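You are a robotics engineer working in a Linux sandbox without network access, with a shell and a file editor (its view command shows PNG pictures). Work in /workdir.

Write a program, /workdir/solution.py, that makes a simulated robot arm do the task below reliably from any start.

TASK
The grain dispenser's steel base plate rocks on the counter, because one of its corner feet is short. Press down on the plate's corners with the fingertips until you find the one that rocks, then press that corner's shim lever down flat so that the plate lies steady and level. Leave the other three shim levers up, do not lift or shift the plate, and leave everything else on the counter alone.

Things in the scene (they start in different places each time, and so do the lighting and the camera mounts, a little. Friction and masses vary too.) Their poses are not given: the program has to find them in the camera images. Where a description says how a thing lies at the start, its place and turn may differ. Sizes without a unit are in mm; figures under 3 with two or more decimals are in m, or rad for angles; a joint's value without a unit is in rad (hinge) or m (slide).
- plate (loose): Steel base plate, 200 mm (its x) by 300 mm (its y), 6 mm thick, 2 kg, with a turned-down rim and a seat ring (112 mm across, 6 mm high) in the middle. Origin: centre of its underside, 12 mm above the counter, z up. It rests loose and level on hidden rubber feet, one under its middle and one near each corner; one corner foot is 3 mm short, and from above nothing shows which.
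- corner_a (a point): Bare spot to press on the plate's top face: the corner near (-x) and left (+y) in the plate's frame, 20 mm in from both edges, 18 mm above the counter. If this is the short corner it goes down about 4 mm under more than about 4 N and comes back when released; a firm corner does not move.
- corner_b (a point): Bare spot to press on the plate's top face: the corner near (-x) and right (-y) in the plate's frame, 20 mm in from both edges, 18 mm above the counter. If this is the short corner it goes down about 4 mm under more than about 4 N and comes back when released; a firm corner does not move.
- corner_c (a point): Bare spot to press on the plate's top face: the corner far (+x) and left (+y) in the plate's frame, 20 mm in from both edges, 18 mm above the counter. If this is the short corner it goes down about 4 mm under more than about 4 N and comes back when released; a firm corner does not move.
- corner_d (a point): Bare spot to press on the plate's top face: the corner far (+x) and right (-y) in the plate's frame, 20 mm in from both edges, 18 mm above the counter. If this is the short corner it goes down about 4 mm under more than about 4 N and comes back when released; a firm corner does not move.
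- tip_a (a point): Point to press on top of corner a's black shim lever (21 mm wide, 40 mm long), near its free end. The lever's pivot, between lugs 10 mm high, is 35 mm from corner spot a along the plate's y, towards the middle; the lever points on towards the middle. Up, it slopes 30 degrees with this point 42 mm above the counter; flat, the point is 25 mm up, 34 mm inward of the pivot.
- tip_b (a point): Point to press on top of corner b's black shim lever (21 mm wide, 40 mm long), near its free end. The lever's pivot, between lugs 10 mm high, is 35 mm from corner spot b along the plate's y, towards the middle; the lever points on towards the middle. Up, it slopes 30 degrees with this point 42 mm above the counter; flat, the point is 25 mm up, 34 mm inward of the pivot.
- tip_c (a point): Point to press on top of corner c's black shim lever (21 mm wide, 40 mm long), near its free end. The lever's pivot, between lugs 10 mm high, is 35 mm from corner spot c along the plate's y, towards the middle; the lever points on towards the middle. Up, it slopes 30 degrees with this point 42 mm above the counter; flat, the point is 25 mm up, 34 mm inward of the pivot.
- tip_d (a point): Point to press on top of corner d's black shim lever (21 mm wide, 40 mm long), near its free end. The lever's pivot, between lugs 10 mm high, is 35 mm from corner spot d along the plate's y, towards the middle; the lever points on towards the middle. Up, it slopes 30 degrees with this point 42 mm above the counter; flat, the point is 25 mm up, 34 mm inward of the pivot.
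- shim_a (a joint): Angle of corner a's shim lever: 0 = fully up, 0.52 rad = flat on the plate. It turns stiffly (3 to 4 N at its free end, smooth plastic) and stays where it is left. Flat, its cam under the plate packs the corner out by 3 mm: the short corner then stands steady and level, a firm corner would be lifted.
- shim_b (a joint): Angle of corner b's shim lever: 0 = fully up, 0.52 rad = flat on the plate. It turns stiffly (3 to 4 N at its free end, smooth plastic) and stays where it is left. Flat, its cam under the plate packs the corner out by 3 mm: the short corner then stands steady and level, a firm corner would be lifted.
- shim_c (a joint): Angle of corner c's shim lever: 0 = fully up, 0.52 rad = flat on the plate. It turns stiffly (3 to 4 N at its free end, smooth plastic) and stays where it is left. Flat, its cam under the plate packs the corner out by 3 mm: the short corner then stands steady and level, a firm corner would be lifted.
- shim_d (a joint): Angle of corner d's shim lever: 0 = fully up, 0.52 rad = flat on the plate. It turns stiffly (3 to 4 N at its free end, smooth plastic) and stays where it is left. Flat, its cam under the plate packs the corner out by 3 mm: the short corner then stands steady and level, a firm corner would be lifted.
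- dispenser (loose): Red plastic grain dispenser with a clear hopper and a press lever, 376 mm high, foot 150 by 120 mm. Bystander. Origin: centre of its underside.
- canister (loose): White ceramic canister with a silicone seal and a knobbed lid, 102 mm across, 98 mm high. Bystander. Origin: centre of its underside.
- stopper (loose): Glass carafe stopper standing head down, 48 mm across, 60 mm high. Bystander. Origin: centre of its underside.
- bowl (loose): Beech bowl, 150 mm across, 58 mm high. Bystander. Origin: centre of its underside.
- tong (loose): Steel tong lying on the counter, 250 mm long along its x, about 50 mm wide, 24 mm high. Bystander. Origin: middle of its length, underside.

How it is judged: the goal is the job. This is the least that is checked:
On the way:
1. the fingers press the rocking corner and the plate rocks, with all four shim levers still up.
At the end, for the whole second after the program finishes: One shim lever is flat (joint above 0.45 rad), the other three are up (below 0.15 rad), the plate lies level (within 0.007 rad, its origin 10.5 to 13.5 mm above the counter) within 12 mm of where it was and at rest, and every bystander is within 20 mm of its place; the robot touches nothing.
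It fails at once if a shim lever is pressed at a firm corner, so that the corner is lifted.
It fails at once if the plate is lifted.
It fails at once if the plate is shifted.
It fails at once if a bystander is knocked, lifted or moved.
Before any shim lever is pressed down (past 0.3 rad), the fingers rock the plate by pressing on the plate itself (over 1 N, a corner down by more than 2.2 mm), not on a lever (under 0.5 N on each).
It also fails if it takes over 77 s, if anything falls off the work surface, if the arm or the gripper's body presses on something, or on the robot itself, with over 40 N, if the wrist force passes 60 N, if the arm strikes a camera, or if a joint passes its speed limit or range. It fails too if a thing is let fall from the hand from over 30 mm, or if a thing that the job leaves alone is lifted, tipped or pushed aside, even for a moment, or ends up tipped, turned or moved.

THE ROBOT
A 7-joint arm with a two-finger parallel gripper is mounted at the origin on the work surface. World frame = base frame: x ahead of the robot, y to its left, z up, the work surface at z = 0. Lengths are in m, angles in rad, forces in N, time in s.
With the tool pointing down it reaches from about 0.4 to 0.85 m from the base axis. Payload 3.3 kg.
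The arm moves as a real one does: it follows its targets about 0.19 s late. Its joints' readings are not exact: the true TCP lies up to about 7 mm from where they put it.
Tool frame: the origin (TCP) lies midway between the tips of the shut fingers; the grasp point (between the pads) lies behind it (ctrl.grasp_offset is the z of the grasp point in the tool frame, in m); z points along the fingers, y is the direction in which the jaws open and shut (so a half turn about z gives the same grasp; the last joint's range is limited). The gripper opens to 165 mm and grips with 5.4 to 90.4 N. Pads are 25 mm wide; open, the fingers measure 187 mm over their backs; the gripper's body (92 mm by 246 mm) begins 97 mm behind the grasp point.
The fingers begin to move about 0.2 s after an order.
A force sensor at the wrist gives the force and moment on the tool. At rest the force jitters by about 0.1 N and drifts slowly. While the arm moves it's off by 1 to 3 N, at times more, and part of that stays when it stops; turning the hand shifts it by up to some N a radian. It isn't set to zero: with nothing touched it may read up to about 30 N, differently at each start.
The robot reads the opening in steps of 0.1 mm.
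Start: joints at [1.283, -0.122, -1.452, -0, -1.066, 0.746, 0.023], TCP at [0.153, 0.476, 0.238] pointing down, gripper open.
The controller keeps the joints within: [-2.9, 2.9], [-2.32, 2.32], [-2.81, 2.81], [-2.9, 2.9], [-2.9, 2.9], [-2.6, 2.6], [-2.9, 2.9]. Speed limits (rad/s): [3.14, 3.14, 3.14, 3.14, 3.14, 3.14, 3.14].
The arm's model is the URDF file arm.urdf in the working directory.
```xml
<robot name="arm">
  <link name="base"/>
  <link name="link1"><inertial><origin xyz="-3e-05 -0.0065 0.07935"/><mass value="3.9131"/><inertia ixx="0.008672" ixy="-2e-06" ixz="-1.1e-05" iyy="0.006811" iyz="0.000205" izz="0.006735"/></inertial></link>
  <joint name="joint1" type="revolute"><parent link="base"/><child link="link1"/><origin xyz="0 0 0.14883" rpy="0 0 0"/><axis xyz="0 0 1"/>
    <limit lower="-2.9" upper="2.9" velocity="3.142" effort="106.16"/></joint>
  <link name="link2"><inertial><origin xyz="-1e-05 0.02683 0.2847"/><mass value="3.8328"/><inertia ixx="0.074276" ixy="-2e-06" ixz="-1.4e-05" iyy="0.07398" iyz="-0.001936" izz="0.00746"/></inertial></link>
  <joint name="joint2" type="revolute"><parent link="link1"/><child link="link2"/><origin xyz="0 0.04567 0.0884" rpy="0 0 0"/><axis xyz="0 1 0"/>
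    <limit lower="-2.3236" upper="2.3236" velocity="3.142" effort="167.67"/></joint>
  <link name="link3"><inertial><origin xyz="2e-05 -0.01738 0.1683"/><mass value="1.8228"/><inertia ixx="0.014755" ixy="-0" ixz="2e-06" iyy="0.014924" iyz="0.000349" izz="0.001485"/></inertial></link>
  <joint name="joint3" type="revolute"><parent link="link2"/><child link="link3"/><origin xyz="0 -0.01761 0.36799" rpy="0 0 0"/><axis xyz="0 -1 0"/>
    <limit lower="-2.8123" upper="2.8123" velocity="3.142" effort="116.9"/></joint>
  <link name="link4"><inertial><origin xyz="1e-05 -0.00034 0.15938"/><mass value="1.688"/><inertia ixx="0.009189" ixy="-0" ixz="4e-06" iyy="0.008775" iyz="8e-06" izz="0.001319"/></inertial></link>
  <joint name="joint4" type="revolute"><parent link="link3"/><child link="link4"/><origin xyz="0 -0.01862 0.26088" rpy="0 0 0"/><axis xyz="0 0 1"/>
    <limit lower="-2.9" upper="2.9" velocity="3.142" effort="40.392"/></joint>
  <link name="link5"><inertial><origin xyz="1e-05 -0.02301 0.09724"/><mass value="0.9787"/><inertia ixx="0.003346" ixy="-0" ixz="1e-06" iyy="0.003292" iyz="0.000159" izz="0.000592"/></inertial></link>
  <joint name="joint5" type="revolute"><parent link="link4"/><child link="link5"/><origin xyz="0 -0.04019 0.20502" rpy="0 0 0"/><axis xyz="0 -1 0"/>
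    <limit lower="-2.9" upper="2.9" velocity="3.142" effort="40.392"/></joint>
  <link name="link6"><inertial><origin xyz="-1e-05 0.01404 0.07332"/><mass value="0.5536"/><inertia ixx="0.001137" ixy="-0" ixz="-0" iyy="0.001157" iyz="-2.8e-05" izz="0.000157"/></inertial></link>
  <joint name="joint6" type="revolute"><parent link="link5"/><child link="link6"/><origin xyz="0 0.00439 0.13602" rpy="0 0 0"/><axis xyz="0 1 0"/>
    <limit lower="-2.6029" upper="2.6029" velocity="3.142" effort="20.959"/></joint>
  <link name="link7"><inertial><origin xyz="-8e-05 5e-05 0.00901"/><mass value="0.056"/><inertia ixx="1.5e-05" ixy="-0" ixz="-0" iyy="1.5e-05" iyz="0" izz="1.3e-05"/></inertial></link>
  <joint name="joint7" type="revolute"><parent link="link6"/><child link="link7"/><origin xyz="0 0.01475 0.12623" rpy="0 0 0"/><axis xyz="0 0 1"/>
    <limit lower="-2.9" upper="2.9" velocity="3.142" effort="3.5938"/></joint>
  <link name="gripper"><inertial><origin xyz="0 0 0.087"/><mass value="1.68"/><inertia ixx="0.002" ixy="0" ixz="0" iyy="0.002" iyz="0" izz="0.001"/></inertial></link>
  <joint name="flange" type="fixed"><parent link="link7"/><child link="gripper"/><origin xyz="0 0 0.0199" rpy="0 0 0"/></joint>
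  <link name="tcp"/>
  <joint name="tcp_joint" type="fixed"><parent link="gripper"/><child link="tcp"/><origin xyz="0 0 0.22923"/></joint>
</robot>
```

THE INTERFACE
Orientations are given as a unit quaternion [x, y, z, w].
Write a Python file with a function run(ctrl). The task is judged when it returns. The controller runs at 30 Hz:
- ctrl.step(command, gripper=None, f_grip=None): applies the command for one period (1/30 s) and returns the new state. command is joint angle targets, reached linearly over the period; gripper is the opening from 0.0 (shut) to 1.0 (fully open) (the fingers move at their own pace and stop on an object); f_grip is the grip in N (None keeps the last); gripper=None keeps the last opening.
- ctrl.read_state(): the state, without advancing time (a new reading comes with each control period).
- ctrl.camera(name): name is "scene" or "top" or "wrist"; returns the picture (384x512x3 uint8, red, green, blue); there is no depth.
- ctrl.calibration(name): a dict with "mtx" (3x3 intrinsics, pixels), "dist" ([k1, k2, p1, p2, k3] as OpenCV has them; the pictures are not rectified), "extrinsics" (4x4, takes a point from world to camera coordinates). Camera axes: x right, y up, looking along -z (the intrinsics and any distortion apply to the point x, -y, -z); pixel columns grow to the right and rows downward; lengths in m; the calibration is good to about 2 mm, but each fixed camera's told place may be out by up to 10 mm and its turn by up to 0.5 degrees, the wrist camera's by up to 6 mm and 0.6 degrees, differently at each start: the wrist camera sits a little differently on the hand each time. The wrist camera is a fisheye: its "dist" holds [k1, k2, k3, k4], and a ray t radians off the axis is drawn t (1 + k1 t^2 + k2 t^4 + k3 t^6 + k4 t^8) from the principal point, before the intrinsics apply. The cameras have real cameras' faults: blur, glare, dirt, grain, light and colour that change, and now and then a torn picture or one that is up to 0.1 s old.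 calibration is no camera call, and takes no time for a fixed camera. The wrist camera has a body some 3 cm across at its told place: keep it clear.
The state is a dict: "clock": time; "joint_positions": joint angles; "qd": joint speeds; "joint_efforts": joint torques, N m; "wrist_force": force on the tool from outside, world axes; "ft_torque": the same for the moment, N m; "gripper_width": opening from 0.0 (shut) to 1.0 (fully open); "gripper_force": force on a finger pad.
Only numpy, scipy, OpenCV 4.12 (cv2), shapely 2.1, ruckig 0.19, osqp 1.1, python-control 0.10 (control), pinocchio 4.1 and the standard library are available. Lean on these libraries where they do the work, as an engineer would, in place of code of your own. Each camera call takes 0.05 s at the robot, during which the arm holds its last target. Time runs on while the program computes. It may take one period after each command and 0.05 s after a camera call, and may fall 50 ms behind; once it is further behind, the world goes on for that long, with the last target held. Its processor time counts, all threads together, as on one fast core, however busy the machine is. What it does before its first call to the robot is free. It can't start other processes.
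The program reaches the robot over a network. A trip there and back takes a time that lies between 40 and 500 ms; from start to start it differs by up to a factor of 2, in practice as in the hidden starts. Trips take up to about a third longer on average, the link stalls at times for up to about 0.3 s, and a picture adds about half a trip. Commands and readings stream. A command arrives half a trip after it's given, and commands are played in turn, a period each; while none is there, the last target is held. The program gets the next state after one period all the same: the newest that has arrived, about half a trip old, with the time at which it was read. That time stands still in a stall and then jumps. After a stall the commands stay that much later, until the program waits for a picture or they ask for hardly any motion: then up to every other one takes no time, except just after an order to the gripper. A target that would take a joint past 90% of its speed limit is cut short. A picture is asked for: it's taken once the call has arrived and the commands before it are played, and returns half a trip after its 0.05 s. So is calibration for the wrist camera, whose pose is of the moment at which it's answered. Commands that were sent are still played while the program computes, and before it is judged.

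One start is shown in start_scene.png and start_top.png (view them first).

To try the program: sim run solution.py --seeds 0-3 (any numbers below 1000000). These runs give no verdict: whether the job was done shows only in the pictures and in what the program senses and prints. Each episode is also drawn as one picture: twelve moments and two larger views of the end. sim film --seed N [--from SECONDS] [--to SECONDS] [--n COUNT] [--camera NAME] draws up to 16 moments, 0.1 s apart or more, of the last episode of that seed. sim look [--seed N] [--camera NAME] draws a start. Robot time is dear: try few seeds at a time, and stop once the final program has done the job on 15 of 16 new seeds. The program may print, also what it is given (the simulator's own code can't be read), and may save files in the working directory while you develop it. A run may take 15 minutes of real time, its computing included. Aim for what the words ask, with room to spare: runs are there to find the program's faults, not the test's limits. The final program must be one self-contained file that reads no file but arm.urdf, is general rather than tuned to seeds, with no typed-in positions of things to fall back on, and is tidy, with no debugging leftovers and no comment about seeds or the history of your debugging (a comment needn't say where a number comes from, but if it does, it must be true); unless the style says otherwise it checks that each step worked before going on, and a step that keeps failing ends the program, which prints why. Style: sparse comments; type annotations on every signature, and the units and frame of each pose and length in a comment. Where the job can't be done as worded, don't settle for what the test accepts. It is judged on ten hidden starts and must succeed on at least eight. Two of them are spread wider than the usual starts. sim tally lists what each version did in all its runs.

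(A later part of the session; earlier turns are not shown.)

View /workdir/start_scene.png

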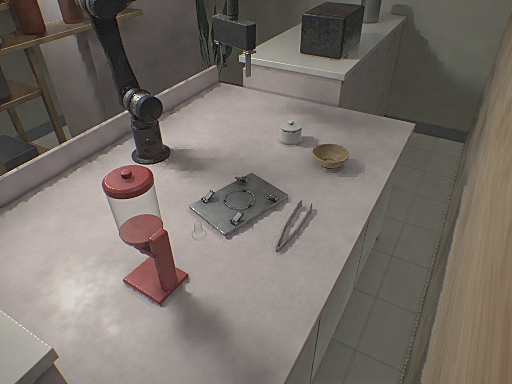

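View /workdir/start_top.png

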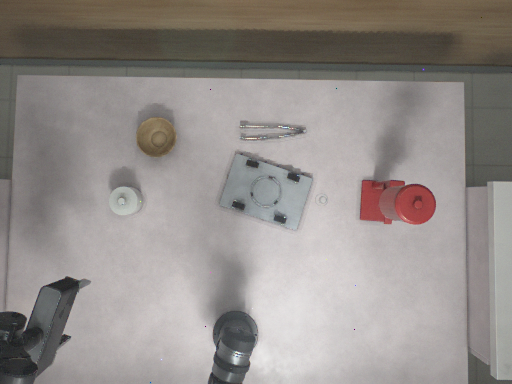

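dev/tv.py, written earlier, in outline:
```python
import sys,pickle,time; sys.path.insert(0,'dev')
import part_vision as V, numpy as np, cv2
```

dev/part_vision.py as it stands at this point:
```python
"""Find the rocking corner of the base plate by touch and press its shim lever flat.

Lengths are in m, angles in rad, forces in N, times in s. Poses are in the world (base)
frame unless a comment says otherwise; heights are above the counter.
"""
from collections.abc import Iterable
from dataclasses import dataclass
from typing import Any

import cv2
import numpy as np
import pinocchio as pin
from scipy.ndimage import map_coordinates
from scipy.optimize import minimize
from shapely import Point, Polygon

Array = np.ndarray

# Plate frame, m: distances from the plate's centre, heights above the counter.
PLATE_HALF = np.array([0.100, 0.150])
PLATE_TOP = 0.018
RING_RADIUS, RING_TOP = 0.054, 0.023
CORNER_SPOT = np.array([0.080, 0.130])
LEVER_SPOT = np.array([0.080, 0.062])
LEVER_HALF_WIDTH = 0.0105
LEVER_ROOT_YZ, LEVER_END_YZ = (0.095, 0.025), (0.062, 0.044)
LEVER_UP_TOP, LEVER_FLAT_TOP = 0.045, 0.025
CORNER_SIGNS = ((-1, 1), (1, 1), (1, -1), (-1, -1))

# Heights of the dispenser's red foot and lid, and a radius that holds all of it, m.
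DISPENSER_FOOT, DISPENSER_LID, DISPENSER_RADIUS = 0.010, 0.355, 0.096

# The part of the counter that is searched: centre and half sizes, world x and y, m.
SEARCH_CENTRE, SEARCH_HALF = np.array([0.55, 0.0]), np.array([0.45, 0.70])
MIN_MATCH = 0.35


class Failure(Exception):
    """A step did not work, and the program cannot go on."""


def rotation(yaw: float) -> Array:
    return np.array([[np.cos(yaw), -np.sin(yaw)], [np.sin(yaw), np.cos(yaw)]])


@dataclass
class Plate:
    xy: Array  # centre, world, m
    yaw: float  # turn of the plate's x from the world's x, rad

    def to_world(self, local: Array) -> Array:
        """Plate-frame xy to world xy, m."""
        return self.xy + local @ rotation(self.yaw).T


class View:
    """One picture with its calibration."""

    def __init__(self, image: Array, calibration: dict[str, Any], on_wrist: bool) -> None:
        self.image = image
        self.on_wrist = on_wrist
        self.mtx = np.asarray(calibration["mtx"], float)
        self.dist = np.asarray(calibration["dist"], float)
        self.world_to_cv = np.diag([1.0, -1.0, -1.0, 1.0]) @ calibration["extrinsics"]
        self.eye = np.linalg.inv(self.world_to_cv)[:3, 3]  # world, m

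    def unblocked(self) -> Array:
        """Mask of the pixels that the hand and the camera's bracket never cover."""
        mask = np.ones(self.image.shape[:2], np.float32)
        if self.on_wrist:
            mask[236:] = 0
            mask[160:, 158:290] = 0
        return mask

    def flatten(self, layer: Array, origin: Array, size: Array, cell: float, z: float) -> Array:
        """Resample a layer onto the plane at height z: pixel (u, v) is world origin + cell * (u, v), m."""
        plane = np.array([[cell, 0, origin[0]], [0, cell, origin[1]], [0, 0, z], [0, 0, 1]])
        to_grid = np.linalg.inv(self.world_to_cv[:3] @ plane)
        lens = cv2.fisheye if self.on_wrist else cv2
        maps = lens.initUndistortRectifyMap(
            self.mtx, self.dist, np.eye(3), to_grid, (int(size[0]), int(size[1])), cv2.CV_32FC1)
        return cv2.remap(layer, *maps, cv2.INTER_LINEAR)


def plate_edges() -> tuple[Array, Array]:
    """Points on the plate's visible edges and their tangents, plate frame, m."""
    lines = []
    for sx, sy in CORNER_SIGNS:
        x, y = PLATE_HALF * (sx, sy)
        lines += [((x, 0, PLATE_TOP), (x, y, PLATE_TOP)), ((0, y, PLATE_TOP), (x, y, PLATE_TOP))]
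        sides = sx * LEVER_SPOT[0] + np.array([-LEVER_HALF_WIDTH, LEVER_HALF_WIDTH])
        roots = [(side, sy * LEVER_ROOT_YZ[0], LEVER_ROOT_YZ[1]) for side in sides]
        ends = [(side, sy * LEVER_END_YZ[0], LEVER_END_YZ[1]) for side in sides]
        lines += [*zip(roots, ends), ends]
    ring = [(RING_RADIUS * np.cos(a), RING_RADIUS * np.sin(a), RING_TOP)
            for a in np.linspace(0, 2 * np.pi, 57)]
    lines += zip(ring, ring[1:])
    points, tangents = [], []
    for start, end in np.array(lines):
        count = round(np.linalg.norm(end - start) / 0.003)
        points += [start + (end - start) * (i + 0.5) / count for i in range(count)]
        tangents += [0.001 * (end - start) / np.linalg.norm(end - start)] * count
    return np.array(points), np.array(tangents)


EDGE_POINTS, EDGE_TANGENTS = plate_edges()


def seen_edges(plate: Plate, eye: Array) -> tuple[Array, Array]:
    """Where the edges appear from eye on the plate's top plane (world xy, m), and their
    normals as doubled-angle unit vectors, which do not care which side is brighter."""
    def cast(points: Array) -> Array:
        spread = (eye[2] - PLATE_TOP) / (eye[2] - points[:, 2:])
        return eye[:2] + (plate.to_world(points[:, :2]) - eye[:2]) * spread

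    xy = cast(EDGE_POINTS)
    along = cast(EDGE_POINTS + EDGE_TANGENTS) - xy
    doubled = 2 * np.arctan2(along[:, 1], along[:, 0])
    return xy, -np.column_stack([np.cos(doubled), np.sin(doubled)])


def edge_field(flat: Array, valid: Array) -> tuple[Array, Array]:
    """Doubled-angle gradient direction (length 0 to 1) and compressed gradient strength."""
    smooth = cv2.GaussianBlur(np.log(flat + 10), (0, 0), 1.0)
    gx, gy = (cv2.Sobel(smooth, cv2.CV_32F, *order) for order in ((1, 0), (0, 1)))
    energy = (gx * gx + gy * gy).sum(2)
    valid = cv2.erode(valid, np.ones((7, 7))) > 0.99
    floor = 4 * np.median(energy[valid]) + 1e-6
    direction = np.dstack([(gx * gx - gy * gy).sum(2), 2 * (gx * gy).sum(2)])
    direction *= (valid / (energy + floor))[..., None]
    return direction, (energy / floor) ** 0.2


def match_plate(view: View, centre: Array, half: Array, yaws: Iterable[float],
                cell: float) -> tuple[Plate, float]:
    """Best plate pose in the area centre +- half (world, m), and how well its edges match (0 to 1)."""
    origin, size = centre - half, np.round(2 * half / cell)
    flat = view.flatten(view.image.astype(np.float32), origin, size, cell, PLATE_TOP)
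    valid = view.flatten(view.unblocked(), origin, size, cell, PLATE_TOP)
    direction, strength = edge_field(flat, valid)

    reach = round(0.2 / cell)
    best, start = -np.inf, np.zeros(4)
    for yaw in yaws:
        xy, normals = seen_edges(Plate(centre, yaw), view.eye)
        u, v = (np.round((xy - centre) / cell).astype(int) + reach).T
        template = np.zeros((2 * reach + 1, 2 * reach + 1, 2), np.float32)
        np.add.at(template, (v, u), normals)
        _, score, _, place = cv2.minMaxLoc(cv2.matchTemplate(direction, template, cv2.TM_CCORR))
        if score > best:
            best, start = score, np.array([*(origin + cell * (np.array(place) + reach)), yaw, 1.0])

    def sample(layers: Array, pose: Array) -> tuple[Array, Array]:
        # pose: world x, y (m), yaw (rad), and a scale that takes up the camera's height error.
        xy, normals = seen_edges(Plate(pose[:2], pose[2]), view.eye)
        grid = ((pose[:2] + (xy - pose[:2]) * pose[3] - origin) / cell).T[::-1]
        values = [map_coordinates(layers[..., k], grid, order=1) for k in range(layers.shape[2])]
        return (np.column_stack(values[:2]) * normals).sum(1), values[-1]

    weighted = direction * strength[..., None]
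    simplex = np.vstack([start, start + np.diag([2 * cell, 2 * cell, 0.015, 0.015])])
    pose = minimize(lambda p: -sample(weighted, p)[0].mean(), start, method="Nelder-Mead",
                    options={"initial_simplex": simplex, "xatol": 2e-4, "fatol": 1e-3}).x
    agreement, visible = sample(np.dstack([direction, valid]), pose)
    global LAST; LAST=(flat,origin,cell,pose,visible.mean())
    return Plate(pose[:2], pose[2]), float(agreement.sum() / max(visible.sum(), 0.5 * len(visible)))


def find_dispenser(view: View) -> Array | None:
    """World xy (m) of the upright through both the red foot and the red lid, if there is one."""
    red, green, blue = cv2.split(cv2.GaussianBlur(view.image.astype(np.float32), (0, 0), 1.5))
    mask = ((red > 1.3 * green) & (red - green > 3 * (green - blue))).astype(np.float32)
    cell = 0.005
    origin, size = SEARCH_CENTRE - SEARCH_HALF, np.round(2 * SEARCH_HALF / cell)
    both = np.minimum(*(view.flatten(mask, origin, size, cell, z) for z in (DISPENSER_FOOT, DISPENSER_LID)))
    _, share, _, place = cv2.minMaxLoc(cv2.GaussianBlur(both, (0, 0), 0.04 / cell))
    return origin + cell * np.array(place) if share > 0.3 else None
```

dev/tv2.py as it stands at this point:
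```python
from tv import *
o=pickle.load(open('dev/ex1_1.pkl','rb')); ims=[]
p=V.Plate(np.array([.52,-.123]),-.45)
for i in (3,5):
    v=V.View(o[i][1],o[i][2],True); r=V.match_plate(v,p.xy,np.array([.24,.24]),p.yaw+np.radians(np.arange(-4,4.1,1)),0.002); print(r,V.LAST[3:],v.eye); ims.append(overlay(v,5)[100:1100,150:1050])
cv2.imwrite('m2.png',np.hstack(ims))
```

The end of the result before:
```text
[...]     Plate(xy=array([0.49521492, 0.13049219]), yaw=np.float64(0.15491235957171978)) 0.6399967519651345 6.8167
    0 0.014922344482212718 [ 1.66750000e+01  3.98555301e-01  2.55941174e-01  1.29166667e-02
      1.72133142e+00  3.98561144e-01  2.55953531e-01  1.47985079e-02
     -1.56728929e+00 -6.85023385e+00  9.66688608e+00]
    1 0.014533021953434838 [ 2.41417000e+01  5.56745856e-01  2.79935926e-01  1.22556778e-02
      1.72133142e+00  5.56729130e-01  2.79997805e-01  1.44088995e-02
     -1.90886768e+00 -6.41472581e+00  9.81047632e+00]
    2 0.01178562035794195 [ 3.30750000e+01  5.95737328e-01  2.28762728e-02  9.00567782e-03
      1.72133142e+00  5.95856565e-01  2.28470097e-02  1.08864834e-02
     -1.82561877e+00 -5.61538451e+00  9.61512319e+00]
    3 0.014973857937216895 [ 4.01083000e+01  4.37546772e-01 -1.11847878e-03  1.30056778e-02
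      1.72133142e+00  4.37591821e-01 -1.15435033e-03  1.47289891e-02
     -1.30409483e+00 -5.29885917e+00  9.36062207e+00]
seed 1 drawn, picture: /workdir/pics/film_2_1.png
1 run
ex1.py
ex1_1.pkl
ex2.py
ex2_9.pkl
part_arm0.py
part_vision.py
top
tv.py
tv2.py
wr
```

```bash
cd /workdir; python3 -c "import matplotlib" ; cat > dev/pl.py <<'E'
import pickle,numpy as np,sys
v,L=pickle.load(open('dev/ex2_9.pkl','rb'))
np.set_printoptions(precision=2,suppress=True,linewidth=200)
for a,b in ((9.5,17.6),(28.5,34)):
  for l in L[(L[:,0]>a)&(L[:,0]<b)][::4]: print(f'{l[0]:.2f} cmd {l[3]*1e3:.2f} z {l[7]*1e3:.2f} dxy',(l[5:7]-l[1:3])*1e3,l[8:11],l[11:14])
  print()
E
python3 dev/pl.py
```

View /workdir/pics/film_2_1.png

```text
9.51 cmd 28.00 z 28.39 dxy [0.13 0.05] [ 1.28 -5.19 -2.59] [ 0.01 -0.01  0.03]
9.64 cmd 28.00 z 28.23 dxy [0.13 0.07] [ 1.43 -5.17 -2.48] [ 0.01 -0.01  0.04]
9.78 cmd 28.00 z 28.13 dxy [0.08 0.06] [ 1.23 -5.01 -2.29] [ 0.01 -0.01  0.04]
9.91 cmd 27.83 z 28.07 dxy [0.05 0.04] [ 1.26 -5.2  -2.38] [ 0.01 -0.01  0.04]
10.04 cmd 27.50 z 28.01 dxy [0.04 0.03] [ 1.43 -5.31 -2.37] [ 0.01 -0.01  0.03]
10.18 cmd 27.17 z 27.78 dxy [-0.01  0.  ] [ 1.31 -5.04 -2.25] [ 0.   -0.    0.04]
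10.31 cmd 26.83 z 27.47 dxy [0.   0.01] [ 1.37 -5.15 -2.48] [ 0.01 -0.01  0.04]
10.44 cmd 26.50 z 27.13 dxy [-0.01  0.  ] [ 1.52 -5.18 -2.11] [ 0.01 -0.    0.04]
10.57 cmd 26.17 z 26.80 dxy [-0.  0.] [ 1.3  -5.11 -2.44] [ 0.02 -0.01  0.03]
10.71 cmd 25.83 z 26.47 dxy [-0.  0.] [ 1.53 -5.09 -2.42] [ 0.02 -0.    0.04]
10.84 cmd 25.50 z 26.14 dxy [-0.  0.] [ 1.4  -5.13 -2.41] [ 0.02 -0.01  0.03]
10.97 cmd 25.17 z 25.81 dxy [-0.  0.] [ 1.62 -5.14 -2.13] [ 0.02 -0.01  0.04]
11.11 cmd 24.83 z 25.48 dxy [-0.    0.01] [ 1.56 -4.94 -2.36] [ 0.01 -0.    0.03]
11.24 cmd 24.50 z 25.15 dxy [0. 0.] [ 1.39 -4.94 -2.66] [ 0.01 -0.01  0.04]
11.38 cmd 24.17 z 24.81 dxy [-0.  0.] [ 1.8  -5.09 -2.4 ] [ 0.01 -0.02  0.04]
11.51 cmd 23.83 z 24.47 dxy [-0.  0.] [ 1.62 -5.34 -2.59] [ 0.02 -0.02  0.03]
11.64 cmd 23.50 z 24.14 dxy [-0.  0.] [ 1.59 -5.27 -2.51] [ 0.01 -0.01  0.04]
11.78 cmd 23.17 z 23.81 dxy [-0.    0.01] [ 1.56 -5.06 -2.61] [ 0.01 -0.02  0.03]
11.91 cmd 22.83 z 23.48 dxy [-0.  0.] [ 1.42 -5.15 -2.43] [ 0.01 -0.01  0.04]
12.04 cmd 22.50 z 23.14 dxy [-0.  0.] [ 1.76 -5.39 -2.49] [ 0.   -0.02  0.04]
12.18 cmd 22.17 z 22.81 dxy [-0.  0.] [ 1.23 -5.32 -2.52] [ 0.   -0.01  0.04]
12.31 cmd 21.83 z 22.48 dxy [-0.    0.01] [ 1.44 -5.12 -2.48] [ 0.01 -0.02  0.04]
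12.44 cmd 21.50 z 22.14 dxy [-0.  0.] [ 1.51 -5.37 -2.23] [ 0.01 -0.01  0.04]
12.57 cmd 21.17 z 21.81 dxy [-0.  0.] [ 1.36 -5.11 -2.09] [ 0.01 -0.    0.03]
12.71 cmd 20.83 z 21.48 dxy [0. 0.] [ 1.39 -5.23 -1.88] [ 0.01 -0.01  0.04]
12.84 cmd 20.50 z 21.14 dxy [-0.  0.] [ 1.43 -4.97 -2.37] [ 0.   -0.01  0.03]
12.97 cmd 20.17 z 20.81 dxy [-0.  0.] [ 1.5  -5.21 -2.36] [ 0.01 -0.01  0.03]
13.11 cmd 19.83 z 20.48 dxy [-0.    0.01] [ 1.28 -4.92 -2.2 ] [ 0.   -0.02  0.04]
13.24 cmd 19.50 z 20.15 dxy [0. 0.] [ 1.38 -5.26 -2.22] [ 0.01 -0.01  0.03]
13.38 cmd 19.17 z 19.81 dxy [-0.  0.] [ 1.37 -4.89 -2.24] [ 0.   -0.01  0.03]
13.51 cmd 18.83 z 19.48 dxy [-0.  0.] [ 1.28 -4.98 -2.03] [ 0.01 -0.01  0.03]
13.64 cmd 18.50 z 19.14 dxy [-0.  0.] [ 1.43 -5.08 -2.49] [ 0.02 -0.01  0.04]
13.78 cmd 18.17 z 18.81 dxy [-0.  0.] [ 1.5  -4.93 -2.53] [ 0.   -0.01  0.03]
13.91 cmd 17.83 z 18.48 dxy [-0.  0.] [ 1.52 -5.13 -2.51] [ 0.01 -0.01  0.03]
14.04 cmd 17.50 z 18.14 dxy [-0.  0.] [ 1.46 -5.08 -2.31] [ 0.01 -0.01  0.04]
14.18 cmd 17.17 z 17.81 dxy [-0.  0.] [ 1.48 -4.96 -2.3 ] [ 0.01 -0.01  0.04]
14.31 cmd 16.83 z 17.48 dxy [-0.  0.] [ 1.49 -4.93 -2.36] [ 0.01 -0.01  0.03]
14.44 cmd 16.50 z 17.14 dxy [-0.  0.] [ 1.11 -4.98 -2.84] [ 0.01 -0.01  0.03]
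14.57 cmd 16.17 z 16.81 dxy [0. 0.] [ 1.27 -4.84 -2.54] [ 0.02 -0.01  0.04]
14.71 cmd 15.83 z 16.48 dxy [-0.  0.] [ 1.36 -4.96 -2.55] [ 0.01 -0.01  0.04]
14.84 cmd 15.50 z 16.14 dxy [0. 0.] [ 1.39 -4.98 -2.3 ] [ 0.01 -0.01  0.04]
14.97 cmd 15.17 z 15.81 dxy [-0.  0.] [ 1.38 -5.07 -2.34] [ 0.02 -0.01  0.03]
15.11 cmd 14.83 z 15.48 dxy [-0.  0.] [ 1.33 -5.31 -2.58] [ 0.01 -0.    0.03]
15.24 cmd 14.50 z 15.14 dxy [-0.    0.01] [ 1.43 -5.   -2.55] [ 0.01 -0.01  0.03]
15.38 cmd 14.17 z 14.94 dxy [0.   0.01] [ 1.05 -5.4  -1.21] [-0.04  0.07  0.03]
15.51 cmd 13.83 z 14.90 dxy [0.01 0.01] [ 0.56 -5.35  1.29] [-0.11  0.19  0.04]
15.64 cmd 13.50 z 14.87 dxy [0.01 0.01] [-0.04 -5.84  3.9 ] [-0.19  0.34  0.04]
15.78 cmd 13.17 z 14.84 dxy [0.01 0.01] [-0.2  -6.04  5.44] [-0.26  0.43  0.04]
15.91 cmd 12.92 z 14.83 dxy [0.   0.01] [-0.72 -6.02  7.22] [-0.31  0.52  0.03]
16.04 cmd 12.92 z 14.81 dxy [0.01 0.01] [-1.17 -6.49  8.56] [-0.37  0.61  0.03]
16.18 cmd 12.92 z 14.80 dxy [0.01 0.01] [-1.25 -6.8   9.33] [-0.39  0.65  0.03]
16.31 cmd 12.92 z 14.80 dxy [0.01 0.01] [-1.4  -6.76  9.56] [-0.42  0.68  0.04]
16.44 cmd 12.92 z 14.80 dxy [0.01 0.01] [-1.34 -6.74  9.59] [-0.43  0.68  0.04]
16.57 cmd 12.92 z 14.80 dxy [0.01 0.01] [-1.22 -6.79  9.77] [-0.44  0.7   0.03]
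16.88 cmd 12.95 z 14.80 dxy [0.01 0.01] [-1.63 -6.98  9.98] [-0.45  0.72  0.03]
17.01 cmd 16.75 z 14.80 dxy [0.01 0.01] [-1.59 -6.88 10.  ] [-0.45  0.72  0.03]
17.14 cmd 28.77 z 14.80 dxy [0.   0.01] [-1.14 -6.7   9.54] [-0.39  0.63  0.03]
17.27 cmd 42.11 z 16.84 dxy [-0.27 -0.17] [ 1.24 -5.36 -3.98] [ 0.01 -0.02  0.04]
17.41 cmd 55.44 z 27.91 dxy [-1.56 -1.05] [ 0.48 -5.96 -3.26] [-0.02  0.04  0.04]
17.54 cmd 66.98 z 41.93 dxy [-0.43 -0.28] [ 1.57 -4.21 -2.6 ] [ 0.02 -0.02  0.04]

28.51 cmd 18.42 z 19.06 dxy [-0.01  0.01] [ 1.6  -5.31 -2.25] [ 0.01 -0.01  0.04]
28.64 cmd 18.09 z 18.72 dxy [-0.    0.01] [ 1.6  -5.52 -2.53] [ 0.02 -0.01  0.03]
28.77 cmd 17.76 z 18.39 dxy [-0.    0.01] [ 1.38 -5.4  -2.58] [ 0.01 -0.02  0.04]
28.91 cmd 17.42 z 18.06 dxy [-0.  0.] [ 1.4  -5.29 -2.5 ] [ 0.01 -0.01  0.04]
29.04 cmd 17.09 z 17.73 dxy [-0.    0.01] [ 1.54 -5.1  -2.5 ] [ 0.01 -0.01  0.03]
29.18 cmd 16.76 z 17.40 dxy [0.   0.01] [ 1.24 -5.01 -2.37] [ 0.01 -0.01  0.05]
29.31 cmd 16.42 z 17.06 dxy [0.   0.01] [ 1.35 -5.17 -2.35] [ 0.01 -0.01  0.04]
29.44 cmd 16.09 z 16.73 dxy [0.   0.01] [ 1.39 -5.   -2.58] [ 0.01 -0.01  0.03]
29.57 cmd 15.76 z 16.39 dxy [-0.    0.01] [ 1.6  -5.02 -2.26] [ 0.01 -0.01  0.03]
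29.71 cmd 15.42 z 16.06 dxy [-0.    0.01] [ 1.64 -5.06 -2.3 ] [ 0.01 -0.01  0.04]
29.84 cmd 15.09 z 15.73 dxy [0.   0.01] [ 1.37 -5.34 -2.44] [ 0.01 -0.01  0.04]
29.98 cmd 14.76 z 15.40 dxy [-0.    0.01] [ 1.34 -5.04 -2.46] [ 0.01 -0.01  0.03]
30.11 cmd 14.42 z 15.06 dxy [-0.    0.01] [ 1.15 -5.25 -2.22] [0.   0.01 0.03]
30.24 cmd 14.09 z 14.73 dxy [0.   0.01] [ 1.34 -4.79 -2.57] [ 0.01 -0.01  0.03]
30.38 cmd 13.76 z 14.48 dxy [0.01 0.  ] [ 1.35 -4.97 -1.58] [0.01 0.04 0.04]
30.51 cmd 13.42 z 14.27 dxy [0.01 0.  ] [ 1.26 -5.14 -1.27] [0.   0.07 0.04]
30.64 cmd 13.09 z 13.96 dxy [ 0.02 -0.  ] [ 0.92 -5.17 -0.7 ] [-0.02  0.1   0.02]
30.77 cmd 12.76 z 13.59 dxy [ 0.04 -0.  ] [ 0.62 -5.05 -0.56] [-0.02  0.11  0.04]
30.91 cmd 12.42 z 13.22 dxy [ 0.05 -0.  ] [ 1.26 -5.2  -0.36] [-0.01  0.11  0.04]
31.04 cmd 12.09 z 12.85 dxy [0.07 0.  ] [ 0.85 -5.28 -0.31] [-0.01  0.12  0.04]
31.18 cmd 11.76 z 12.48 dxy [ 0.07 -0.01] [ 0.99 -5.19 -0.2 ] [-0.04  0.12  0.04]
31.31 cmd 11.42 z 12.13 dxy [ 0.07 -0.02] [ 0.95 -5.61 -0.15] [-0.06  0.11  0.04]
31.44 cmd 11.09 z 11.79 dxy [ 0.08 -0.02] [ 1.06 -5.68  0.09] [-0.09  0.1   0.04]
31.57 cmd 10.76 z 11.45 dxy [ 0.08 -0.02] [ 1.02 -5.82 -0.24] [-0.09  0.1   0.04]
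31.71 cmd 10.42 z 11.20 dxy [ 0.08 -0.03] [ 0.83 -5.61  0.84] [-0.08  0.14  0.04]
31.84 cmd 10.09 z 11.12 dxy [ 0.09 -0.03] [ 0.38 -5.78  2.67] [-0.09  0.23  0.04]
31.98 cmd 9.76 z 11.06 dxy [ 0.1  -0.03] [ 0.02 -5.54  4.15] [-0.09  0.33  0.04]
32.11 cmd 9.42 z 11.02 dxy [ 0.1  -0.03] [-0.28 -5.75  5.37] [-0.08  0.43  0.05]
32.24 cmd 9.09 z 10.97 dxy [ 0.1  -0.03] [-0.63 -5.9   6.52] [-0.08  0.53  0.05]
32.38 cmd 9.01 z 10.94 dxy [ 0.11 -0.03] [-0.88 -5.54  7.68] [-0.07  0.62  0.04]
32.51 cmd 9.01 z 10.92 dxy [ 0.11 -0.03] [-1.29 -5.72  8.91] [-0.07  0.7   0.05]
32.64 cmd 9.01 z 10.90 dxy [ 0.11 -0.03] [-1.39 -5.54  9.01] [-0.07  0.75  0.05]
32.77 cmd 9.01 z 10.90 dxy [ 0.11 -0.03] [-1.79 -5.55  9.16] [-0.06  0.78  0.05]
32.91 cmd 9.01 z 10.89 dxy [ 0.11 -0.03] [-1.71 -5.71  9.44] [-0.07  0.8   0.05]
33.04 cmd 9.01 z 10.89 dxy [ 0.11 -0.03] [-1.82 -5.88  9.49] [-0.07  0.82  0.05]
33.17 cmd 9.84 z 10.88 dxy [ 0.12 -0.03] [-1.93 -5.83  9.99] [-0.06  0.85  0.05]
33.31 cmd 18.30 z 10.88 dxy [ 0.12 -0.03] [-1.92 -5.93  9.98] [-0.07  0.87  0.05]
33.44 cmd 31.53 z 11.06 dxy [ 0.07 -0.03] [ 0.99 -5.52  3.21] [-0.09  0.1   0.03]
33.58 cmd 44.86 z 16.25 dxy [-0.24  0.01] [ 1.27 -4.81 -3.25] [ 0.02 -0.04  0.04]
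33.71 cmd 58.19 z 29.47 dxy [-2.15 -0.12] [ 1.59 -3.76 -2.67] [0.01 0.01 0.04]
33.84 cmd 68.33 z 44.38 dxy [-0.59 -0.02] [ 1.58 -4.71 -2.26] [ 0.02 -0.02  0.03]
33.98 cmd 70.00 z 58.12 dxy [0.3  0.03] [ 1.7  -5.92 -2.7 ] [ 0.02 -0.01  0.04]
```

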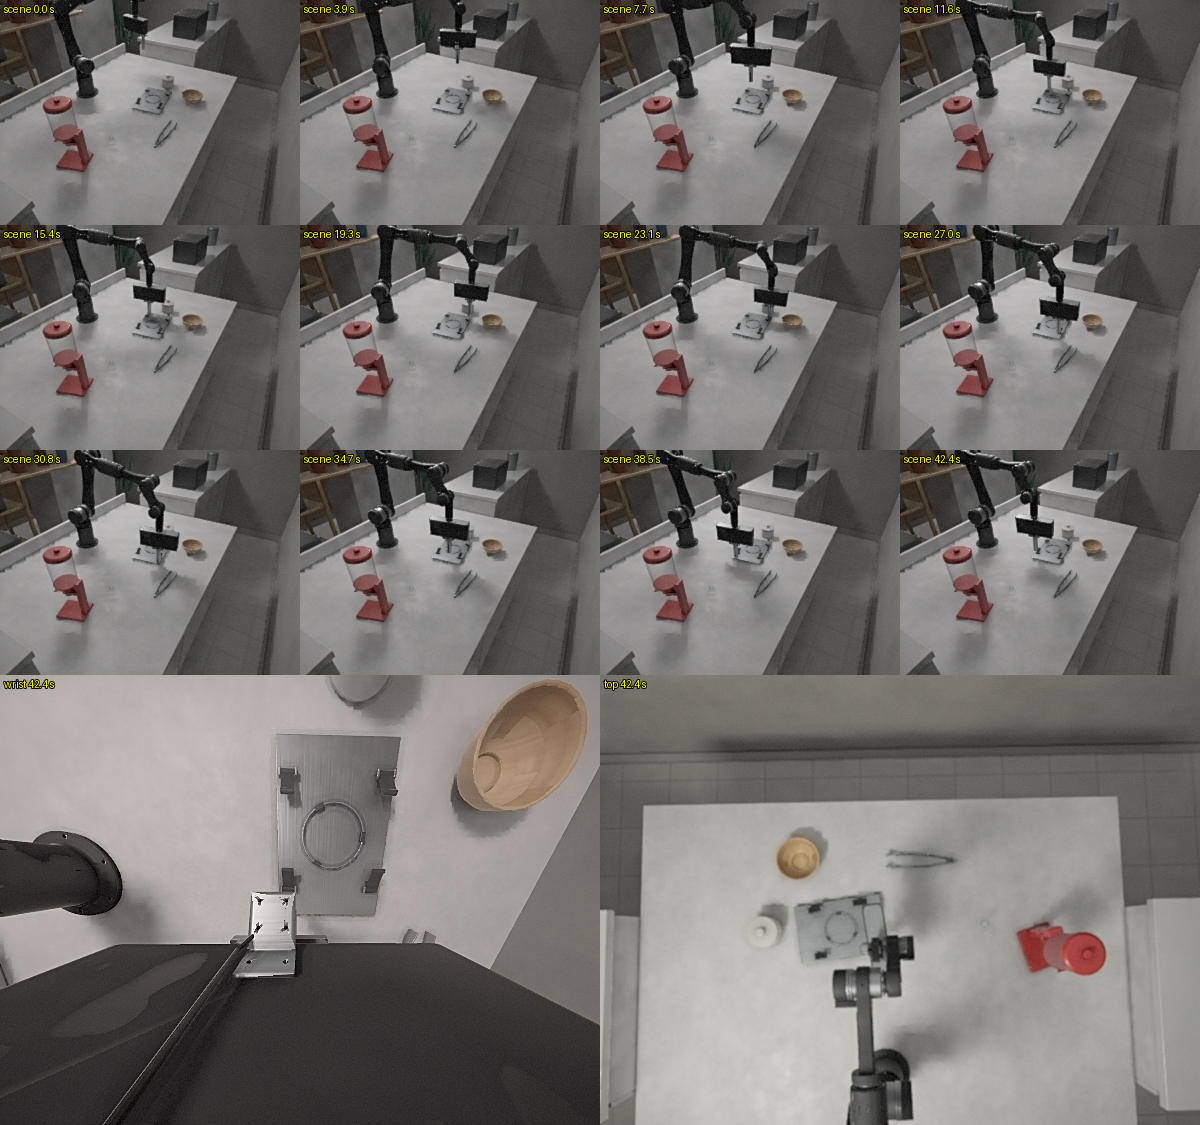

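```bash
cd /workdir; python3 - <<'E'
s=open('dev/part_vision.py').read()
a=s.index('def edge_field'); b=s.index('def find_dispenser')
s=s[:a]+'''def edge_field(flat: Array, valid: Array) -> tuple[Array, Array]:
    """Doubled-angle gradient direction (length 0 to 1), and a weight that favours strong edges."""
    smooth = cv2.GaussianBlur(np.log(flat + 10), (0, 0), 1.0)
    gx, gy = (cv2.Sobel(smooth, cv2.CV_32F, *order) for order in ((1, 0), (0, 1)))
    energy = (gx * gx + gy * gy).sum(2)
    valid = cv2.erode(valid, np.ones((7, 7))) > 0.99
    floor = 4 * np.median(energy[valid]) + 1e-6
    direction = np.dstack([(gx * gx - gy * gy).sum(2), 2 * (gx * gy).sum(2)])
    direction *= (valid / (energy + floor))[..., None]
    return direction, energy[..., None] ** POW

POW=0.35
def match_plate(view: View, centre: Array, half: Array, yaws: Iterable[float],
                cell: float) -> tuple[Plate, float]:
    """Best plate pose in the area centre +- half (world, m), and how well its edges match (0 to 1)."""
    origin, size = centre - half, np.round(2 * half / cell)
    flat = view.flatten(view.image.astype(np.float32), origin, size, cell, PLATE_TOP)
    valid = view.flatten(view.unblocked(), origin, size, cell, PLATE_TOP)
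    direction, weight = edge_field(flat, valid)
    weighted = direction * weight

    # A pose is world x, y (m), yaw (rad), and a scale that takes up the camera's height error.
    def slide(yaw: float) -> tuple[float, Array]:
        reach = round(0.2 / cell)
        xy, normals = seen_edges(Plate(centre, yaw), view.eye)
        u, v = (np.round((xy - centre) / cell).astype(int) + reach).T
        template = np.zeros((2 * reach + 1, 2 * reach + 1, 2), np.float32)
        np.add.at(template, (v, u), normals)
        _, score, _, place = cv2.minMaxLoc(cv2.matchTemplate(direction, template, cv2.TM_CCORR))
        return score, np.array([*(origin + cell * (np.array(place) + reach)), yaw, 1.0])

    def sample(layers: Array, pose: Array) -> tuple[Array, Array]:
        xy, normals = seen_edges(Plate(pose[:2], pose[2]), view.eye)
        grid = ((pose[:2] + (xy - pose[:2]) * pose[3] - origin) / cell).T[::-1]
        values = [map_coordinates(layers[..., k], grid, order=1) for k in range(layers.shape[2])]
        return (np.column_stack(values[:2]) * normals).sum(1), values[-1]

    _, start = max(map(slide, yaws), key=lambda found: found[0])
    slack = np.array([0.010, 0.010, 0.05, 0.04])
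    pose = differential_evolution(
        lambda p: -sample(weighted, p)[0].mean(), list(zip(start - slack, start + slack)),
        x0=start, popsize=10, maxiter=25, polish=False, seed=0).x
    agreement, visible = sample(np.dstack([direction, valid]), pose)
    global LAST; LAST=(flat,origin,cell,pose,visible.mean())
    return Plate(pose[:2], pose[2]), float(agreement.sum() / max(visible.sum(), 0.5 * len(visible)))


'''+s[b:]
s=s.replace('import minimize','import differential_evolution')
open('dev/part_vision.py','w').write(s)
E
cat > dev/tv2.py <<'E'
from tv import *
o=pickle.load(open('dev/ex1_1.pkl','rb')); w,_=pickle.load(open('dev/ex2_9.pkl','rb'))
p0=V.Plate(np.array([.52,-.123]),-.45); p1=V.Plate(np.array([.497,.14]),.15)
for V.POW in (.2,.5,.35):
  ims=[]
  for v,p in ((V.View(o[3][1],o[3][2],True),p0),(V.View(o[5][1],o[5][2],True),p0),(V.View(*w[1]),p1),(V.View(*w[2]),p1)):
    t=time.time();r=V.match_plate(v,p.xy,np.array([.24,.24]),p.yaw+np.radians(np.arange(-4,4.1,1)),0.002); print(V.POW,r[1],V.LAST[3:],time.time()-t); ims.append(overlay(v,5)[130:1070,200:1000])
cv2.imwrite('m2.png',np.vstack([np.hstack(ims[:2]),np.hstack(ims[2:])]))
E
python3 dev/tv2.py
```

View /workdir/m2.png

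```text
0.2 0.6820566869249458 (array([ 0.51718888, -0.12274226, -0.44674583,  0.99261888]), np.float32(0.788295)) 0.1704857349395752
0.2 0.6450241884319634 (array([ 0.52206471, -0.12643497, -0.48874618,  0.99901332]), np.float32(0.5696418)) 0.20169758796691895
0.2 0.7196925119994344 (array([0.49887762, 0.15086939, 0.14664153, 1.01779563]), np.float32(0.86625975)) 0.1458568572998047
0.2 0.6439332194792426 (array([0.49552937, 0.13031111, 0.15198613, 1.0320878 ]), np.float32(0.7385807)) 0.22567105293273926
0.5 0.6447767061288818 (array([ 0.51804771, -0.12271846, -0.44796158,  0.98404593]), np.float32(0.78970873)) 0.15514206886291504
0.5 0.610633284001958 (array([ 0.51982146, -0.12357799, -0.44351984,  0.97252385]), np.float32(0.56271523)) 0.16299676895141602
0.5 0.6574860514466545 (array([0.49888653, 0.14512935, 0.13510574, 0.99256053]), np.float32(0.8704692)) 0.17828631401062012
0.5 0.6406552939096469 (array([0.4952447 , 0.13017818, 0.15143913, 1.02978403]), np.float32(0.73799574)) 0.21264863014221191
0.35 0.6468693485016445 (array([ 0.51814933, -0.12279135, -0.45125286,  0.98401151]), np.float32(0.7901323)) 0.15828561782836914
0.35 0.6134917257028647 (array([ 0.51976063, -0.123175  , -0.44544955,  0.97416494]), np.float32(0.5623447)) 0.2007443904876709
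0.35 0.6609170424771607 (array([0.4989824 , 0.14484375, 0.13089789, 0.9900308 ]), np.float32(0.8692706)) 0.15209579467773438
0.35 0.6419892435587377 (array([0.49523034, 0.13021777, 0.15114657, 1.03081138]), np.float32(0.738165)) 0.15896129608154297
```

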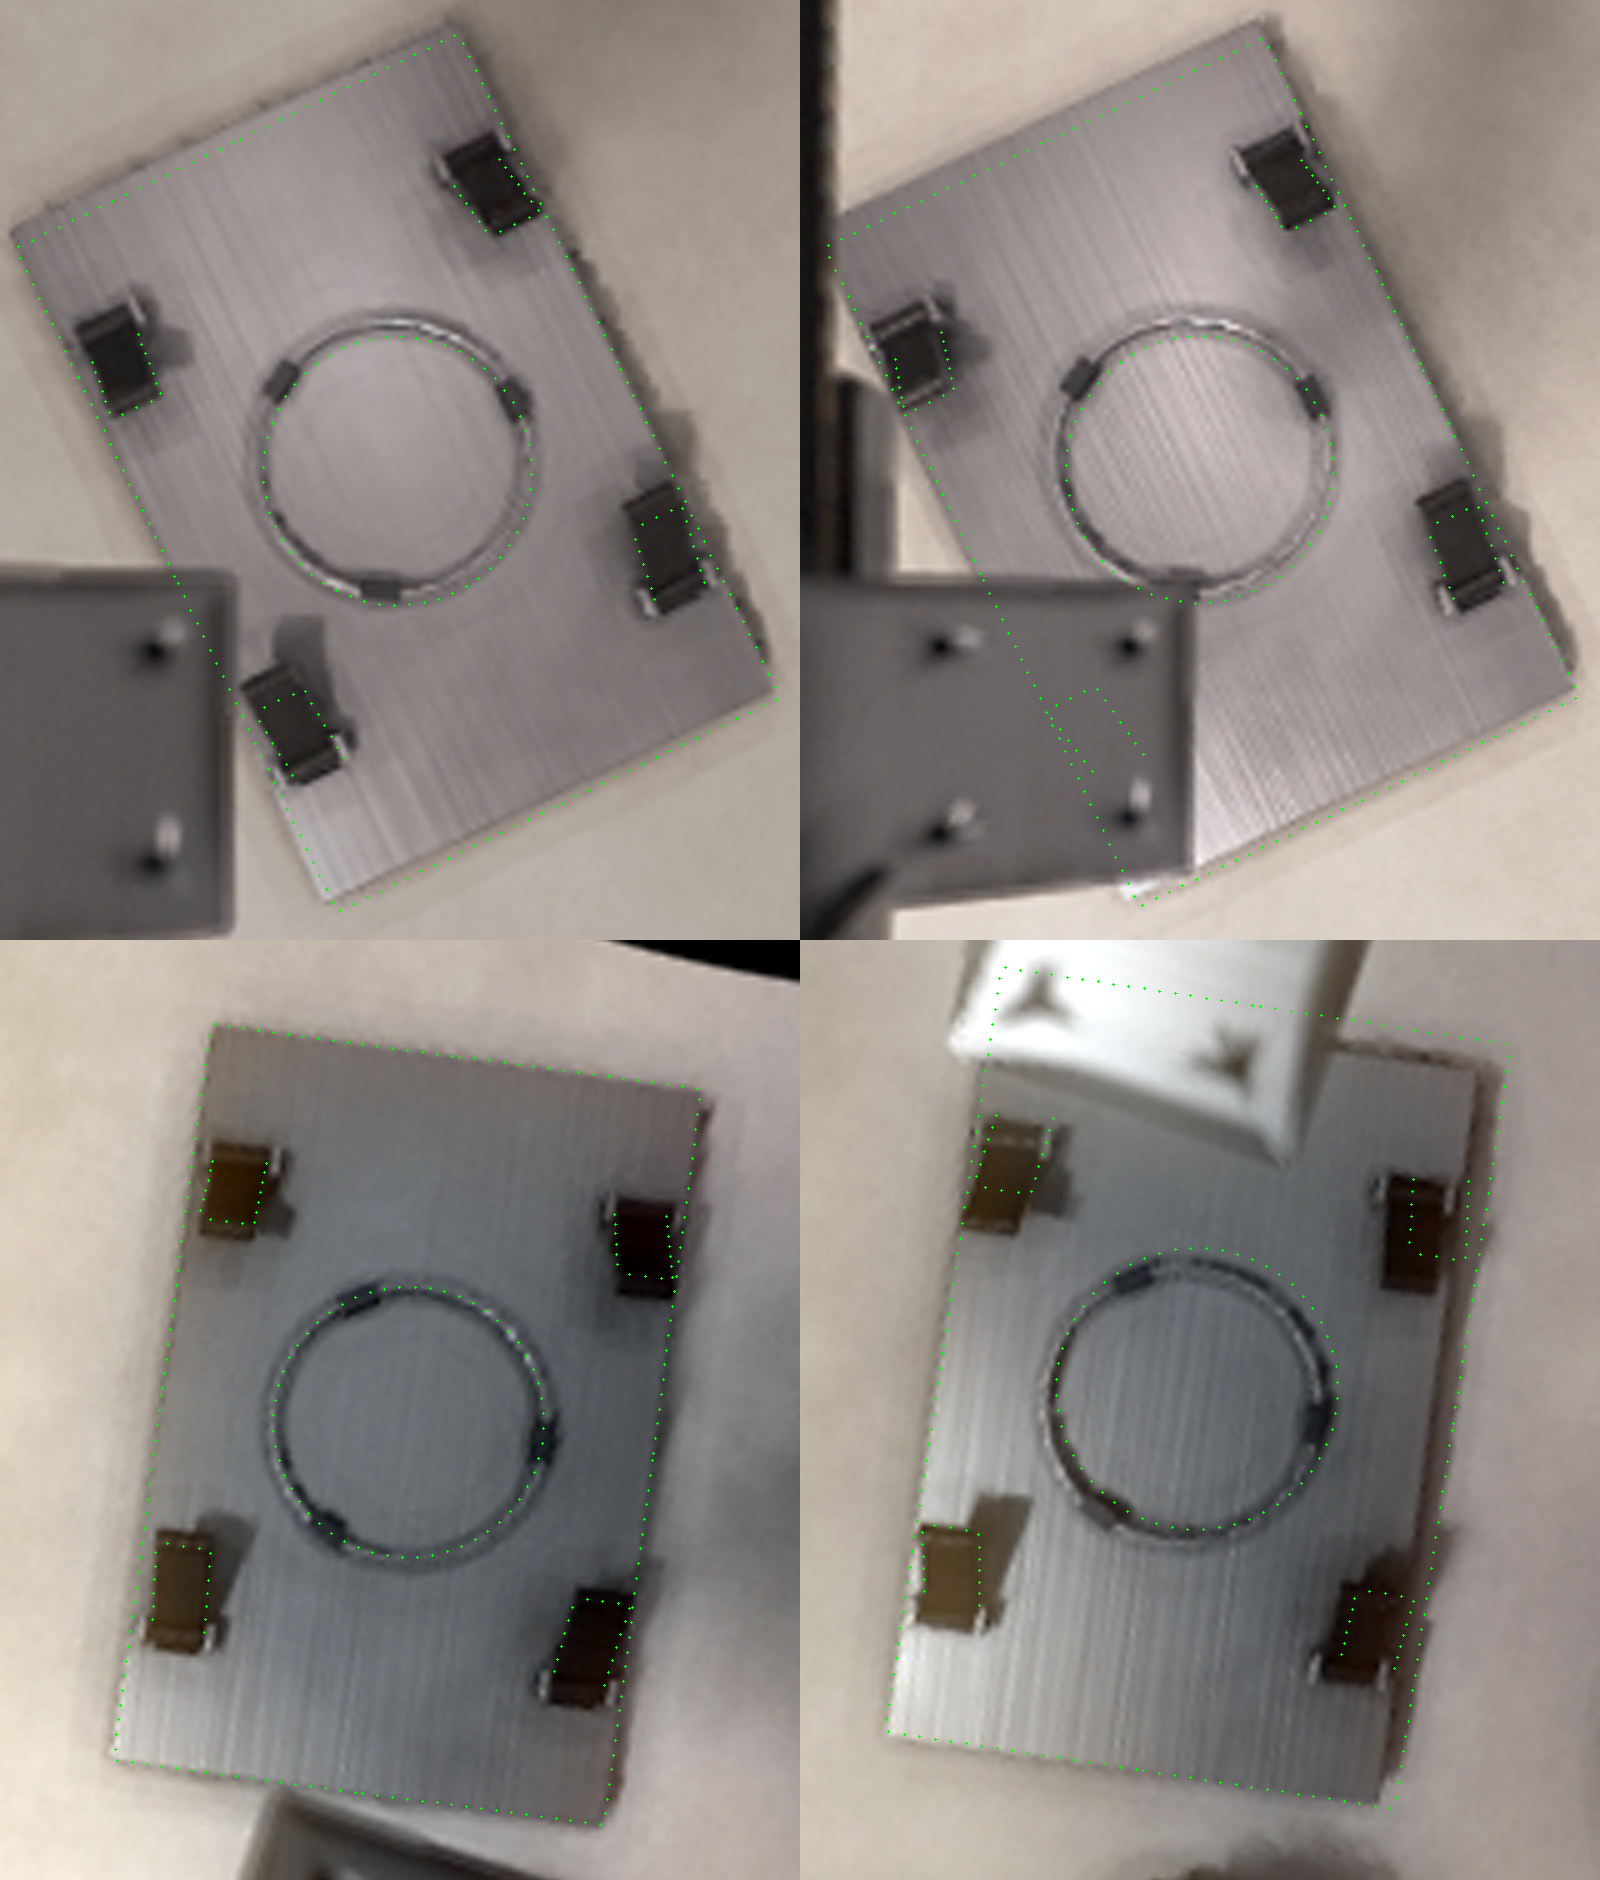

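```bash
cd /workdir; cat > dev/geo.py <<'E'
from tv import *
from scipy.optimize import least_squares
from scipy.spatial.transform import Rotation as R
o=pickle.load(open('dev/ex1_1.pkl','rb')); w,_=pickle.load(open('dev/ex2_9.pkl','rb'))
ims=[]
for v,c,px in ((V.View(o[3][1],o[3][2],True),[.52,-.123],[(328,903),(778,688),(447,15),(10,230)]),(V.View(*w[1]),[.497,.14],[(113,1758-940),(605,1828-940),(703,1090-940),(214,1023-940)])):
    xy=(np.array(px)+[200,130]+.5)/5*.002-.001+np.array(c)-.24
    loc=np.array(V.CORNER_SIGNS)*V.PLATE_HALF
    def res(p): return (p[:2]+p[3]*loc@V.rotation(p[2]).T-xy).ravel()
    r=least_squares(res,[*c,0,1]); p=r.x; print(p,r.fun*1e3)
    cell=.0004; org=np.array(c)-.24
    flat=v.flatten(v.image,org,np.array([1200,1200]),cell,V.PLATE_TOP)
    H=cv2.getPerspectiveTransform(np.float32((xy-org)/cell),np.float32((loc+[.12,.17])/.00033333))
    im=cv2.warpPerspective(flat,H,(720,1020))[...,::-1]; im=np.clip(im*(150/np.median(im)),0,255).astype(np.uint8).copy()
    eye=np.r_[(v.eye[:2]-p[:2])@V.rotation(p[2]),v.eye[2]]; print(eye)
    def P(x,y,z):
        q=eye[:2]+(np.array([x,y])-eye[:2])*(eye[2]-.018)/(eye[2]-z); return tuple(np.round((q+[.12,.17])*3000).astype(int))
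    for sx,sy in V.CORNER_SIGNS:
        pts=np.array([P(sx*.08+d,sy*(.095-l*.866+t*.5),.022+l*.5+t*.866) for d in(-.0105,.0105) for l in (-.004,.04) for t in (-.003,.003)])
        cv2.polylines(im,[cv2.convexHull(pts)],True,(0,255,0))
    for a in np.arange(0,6.28,.1): cv2.circle(im,P(.056*np.cos(a),.056*np.sin(a),.022),1,(0,255,0))
    ims.append(im)
cv2.imwrite('m2.png',np.hstack(ims))
E
python3 dev/geo.py
```

View /workdir/m2.png

```text
[ 0.5155     -0.1282     -0.44992801  0.99297644] [ 0.46153846 -0.29230771 -0.70769232 -0.66153847  2.13846154  0.29230771
 -1.89230768  0.66153847]
[-0.02166202  0.06365344  0.42973018]
[0.4997     0.1451     0.13566059 0.99079553] [ 0.03076925  0.55384614 -0.43076924 -0.64615386  0.56923075  0.04615386
 -0.16923076  0.04615386]
[-0.03226361  0.08495904  0.42970285]
```

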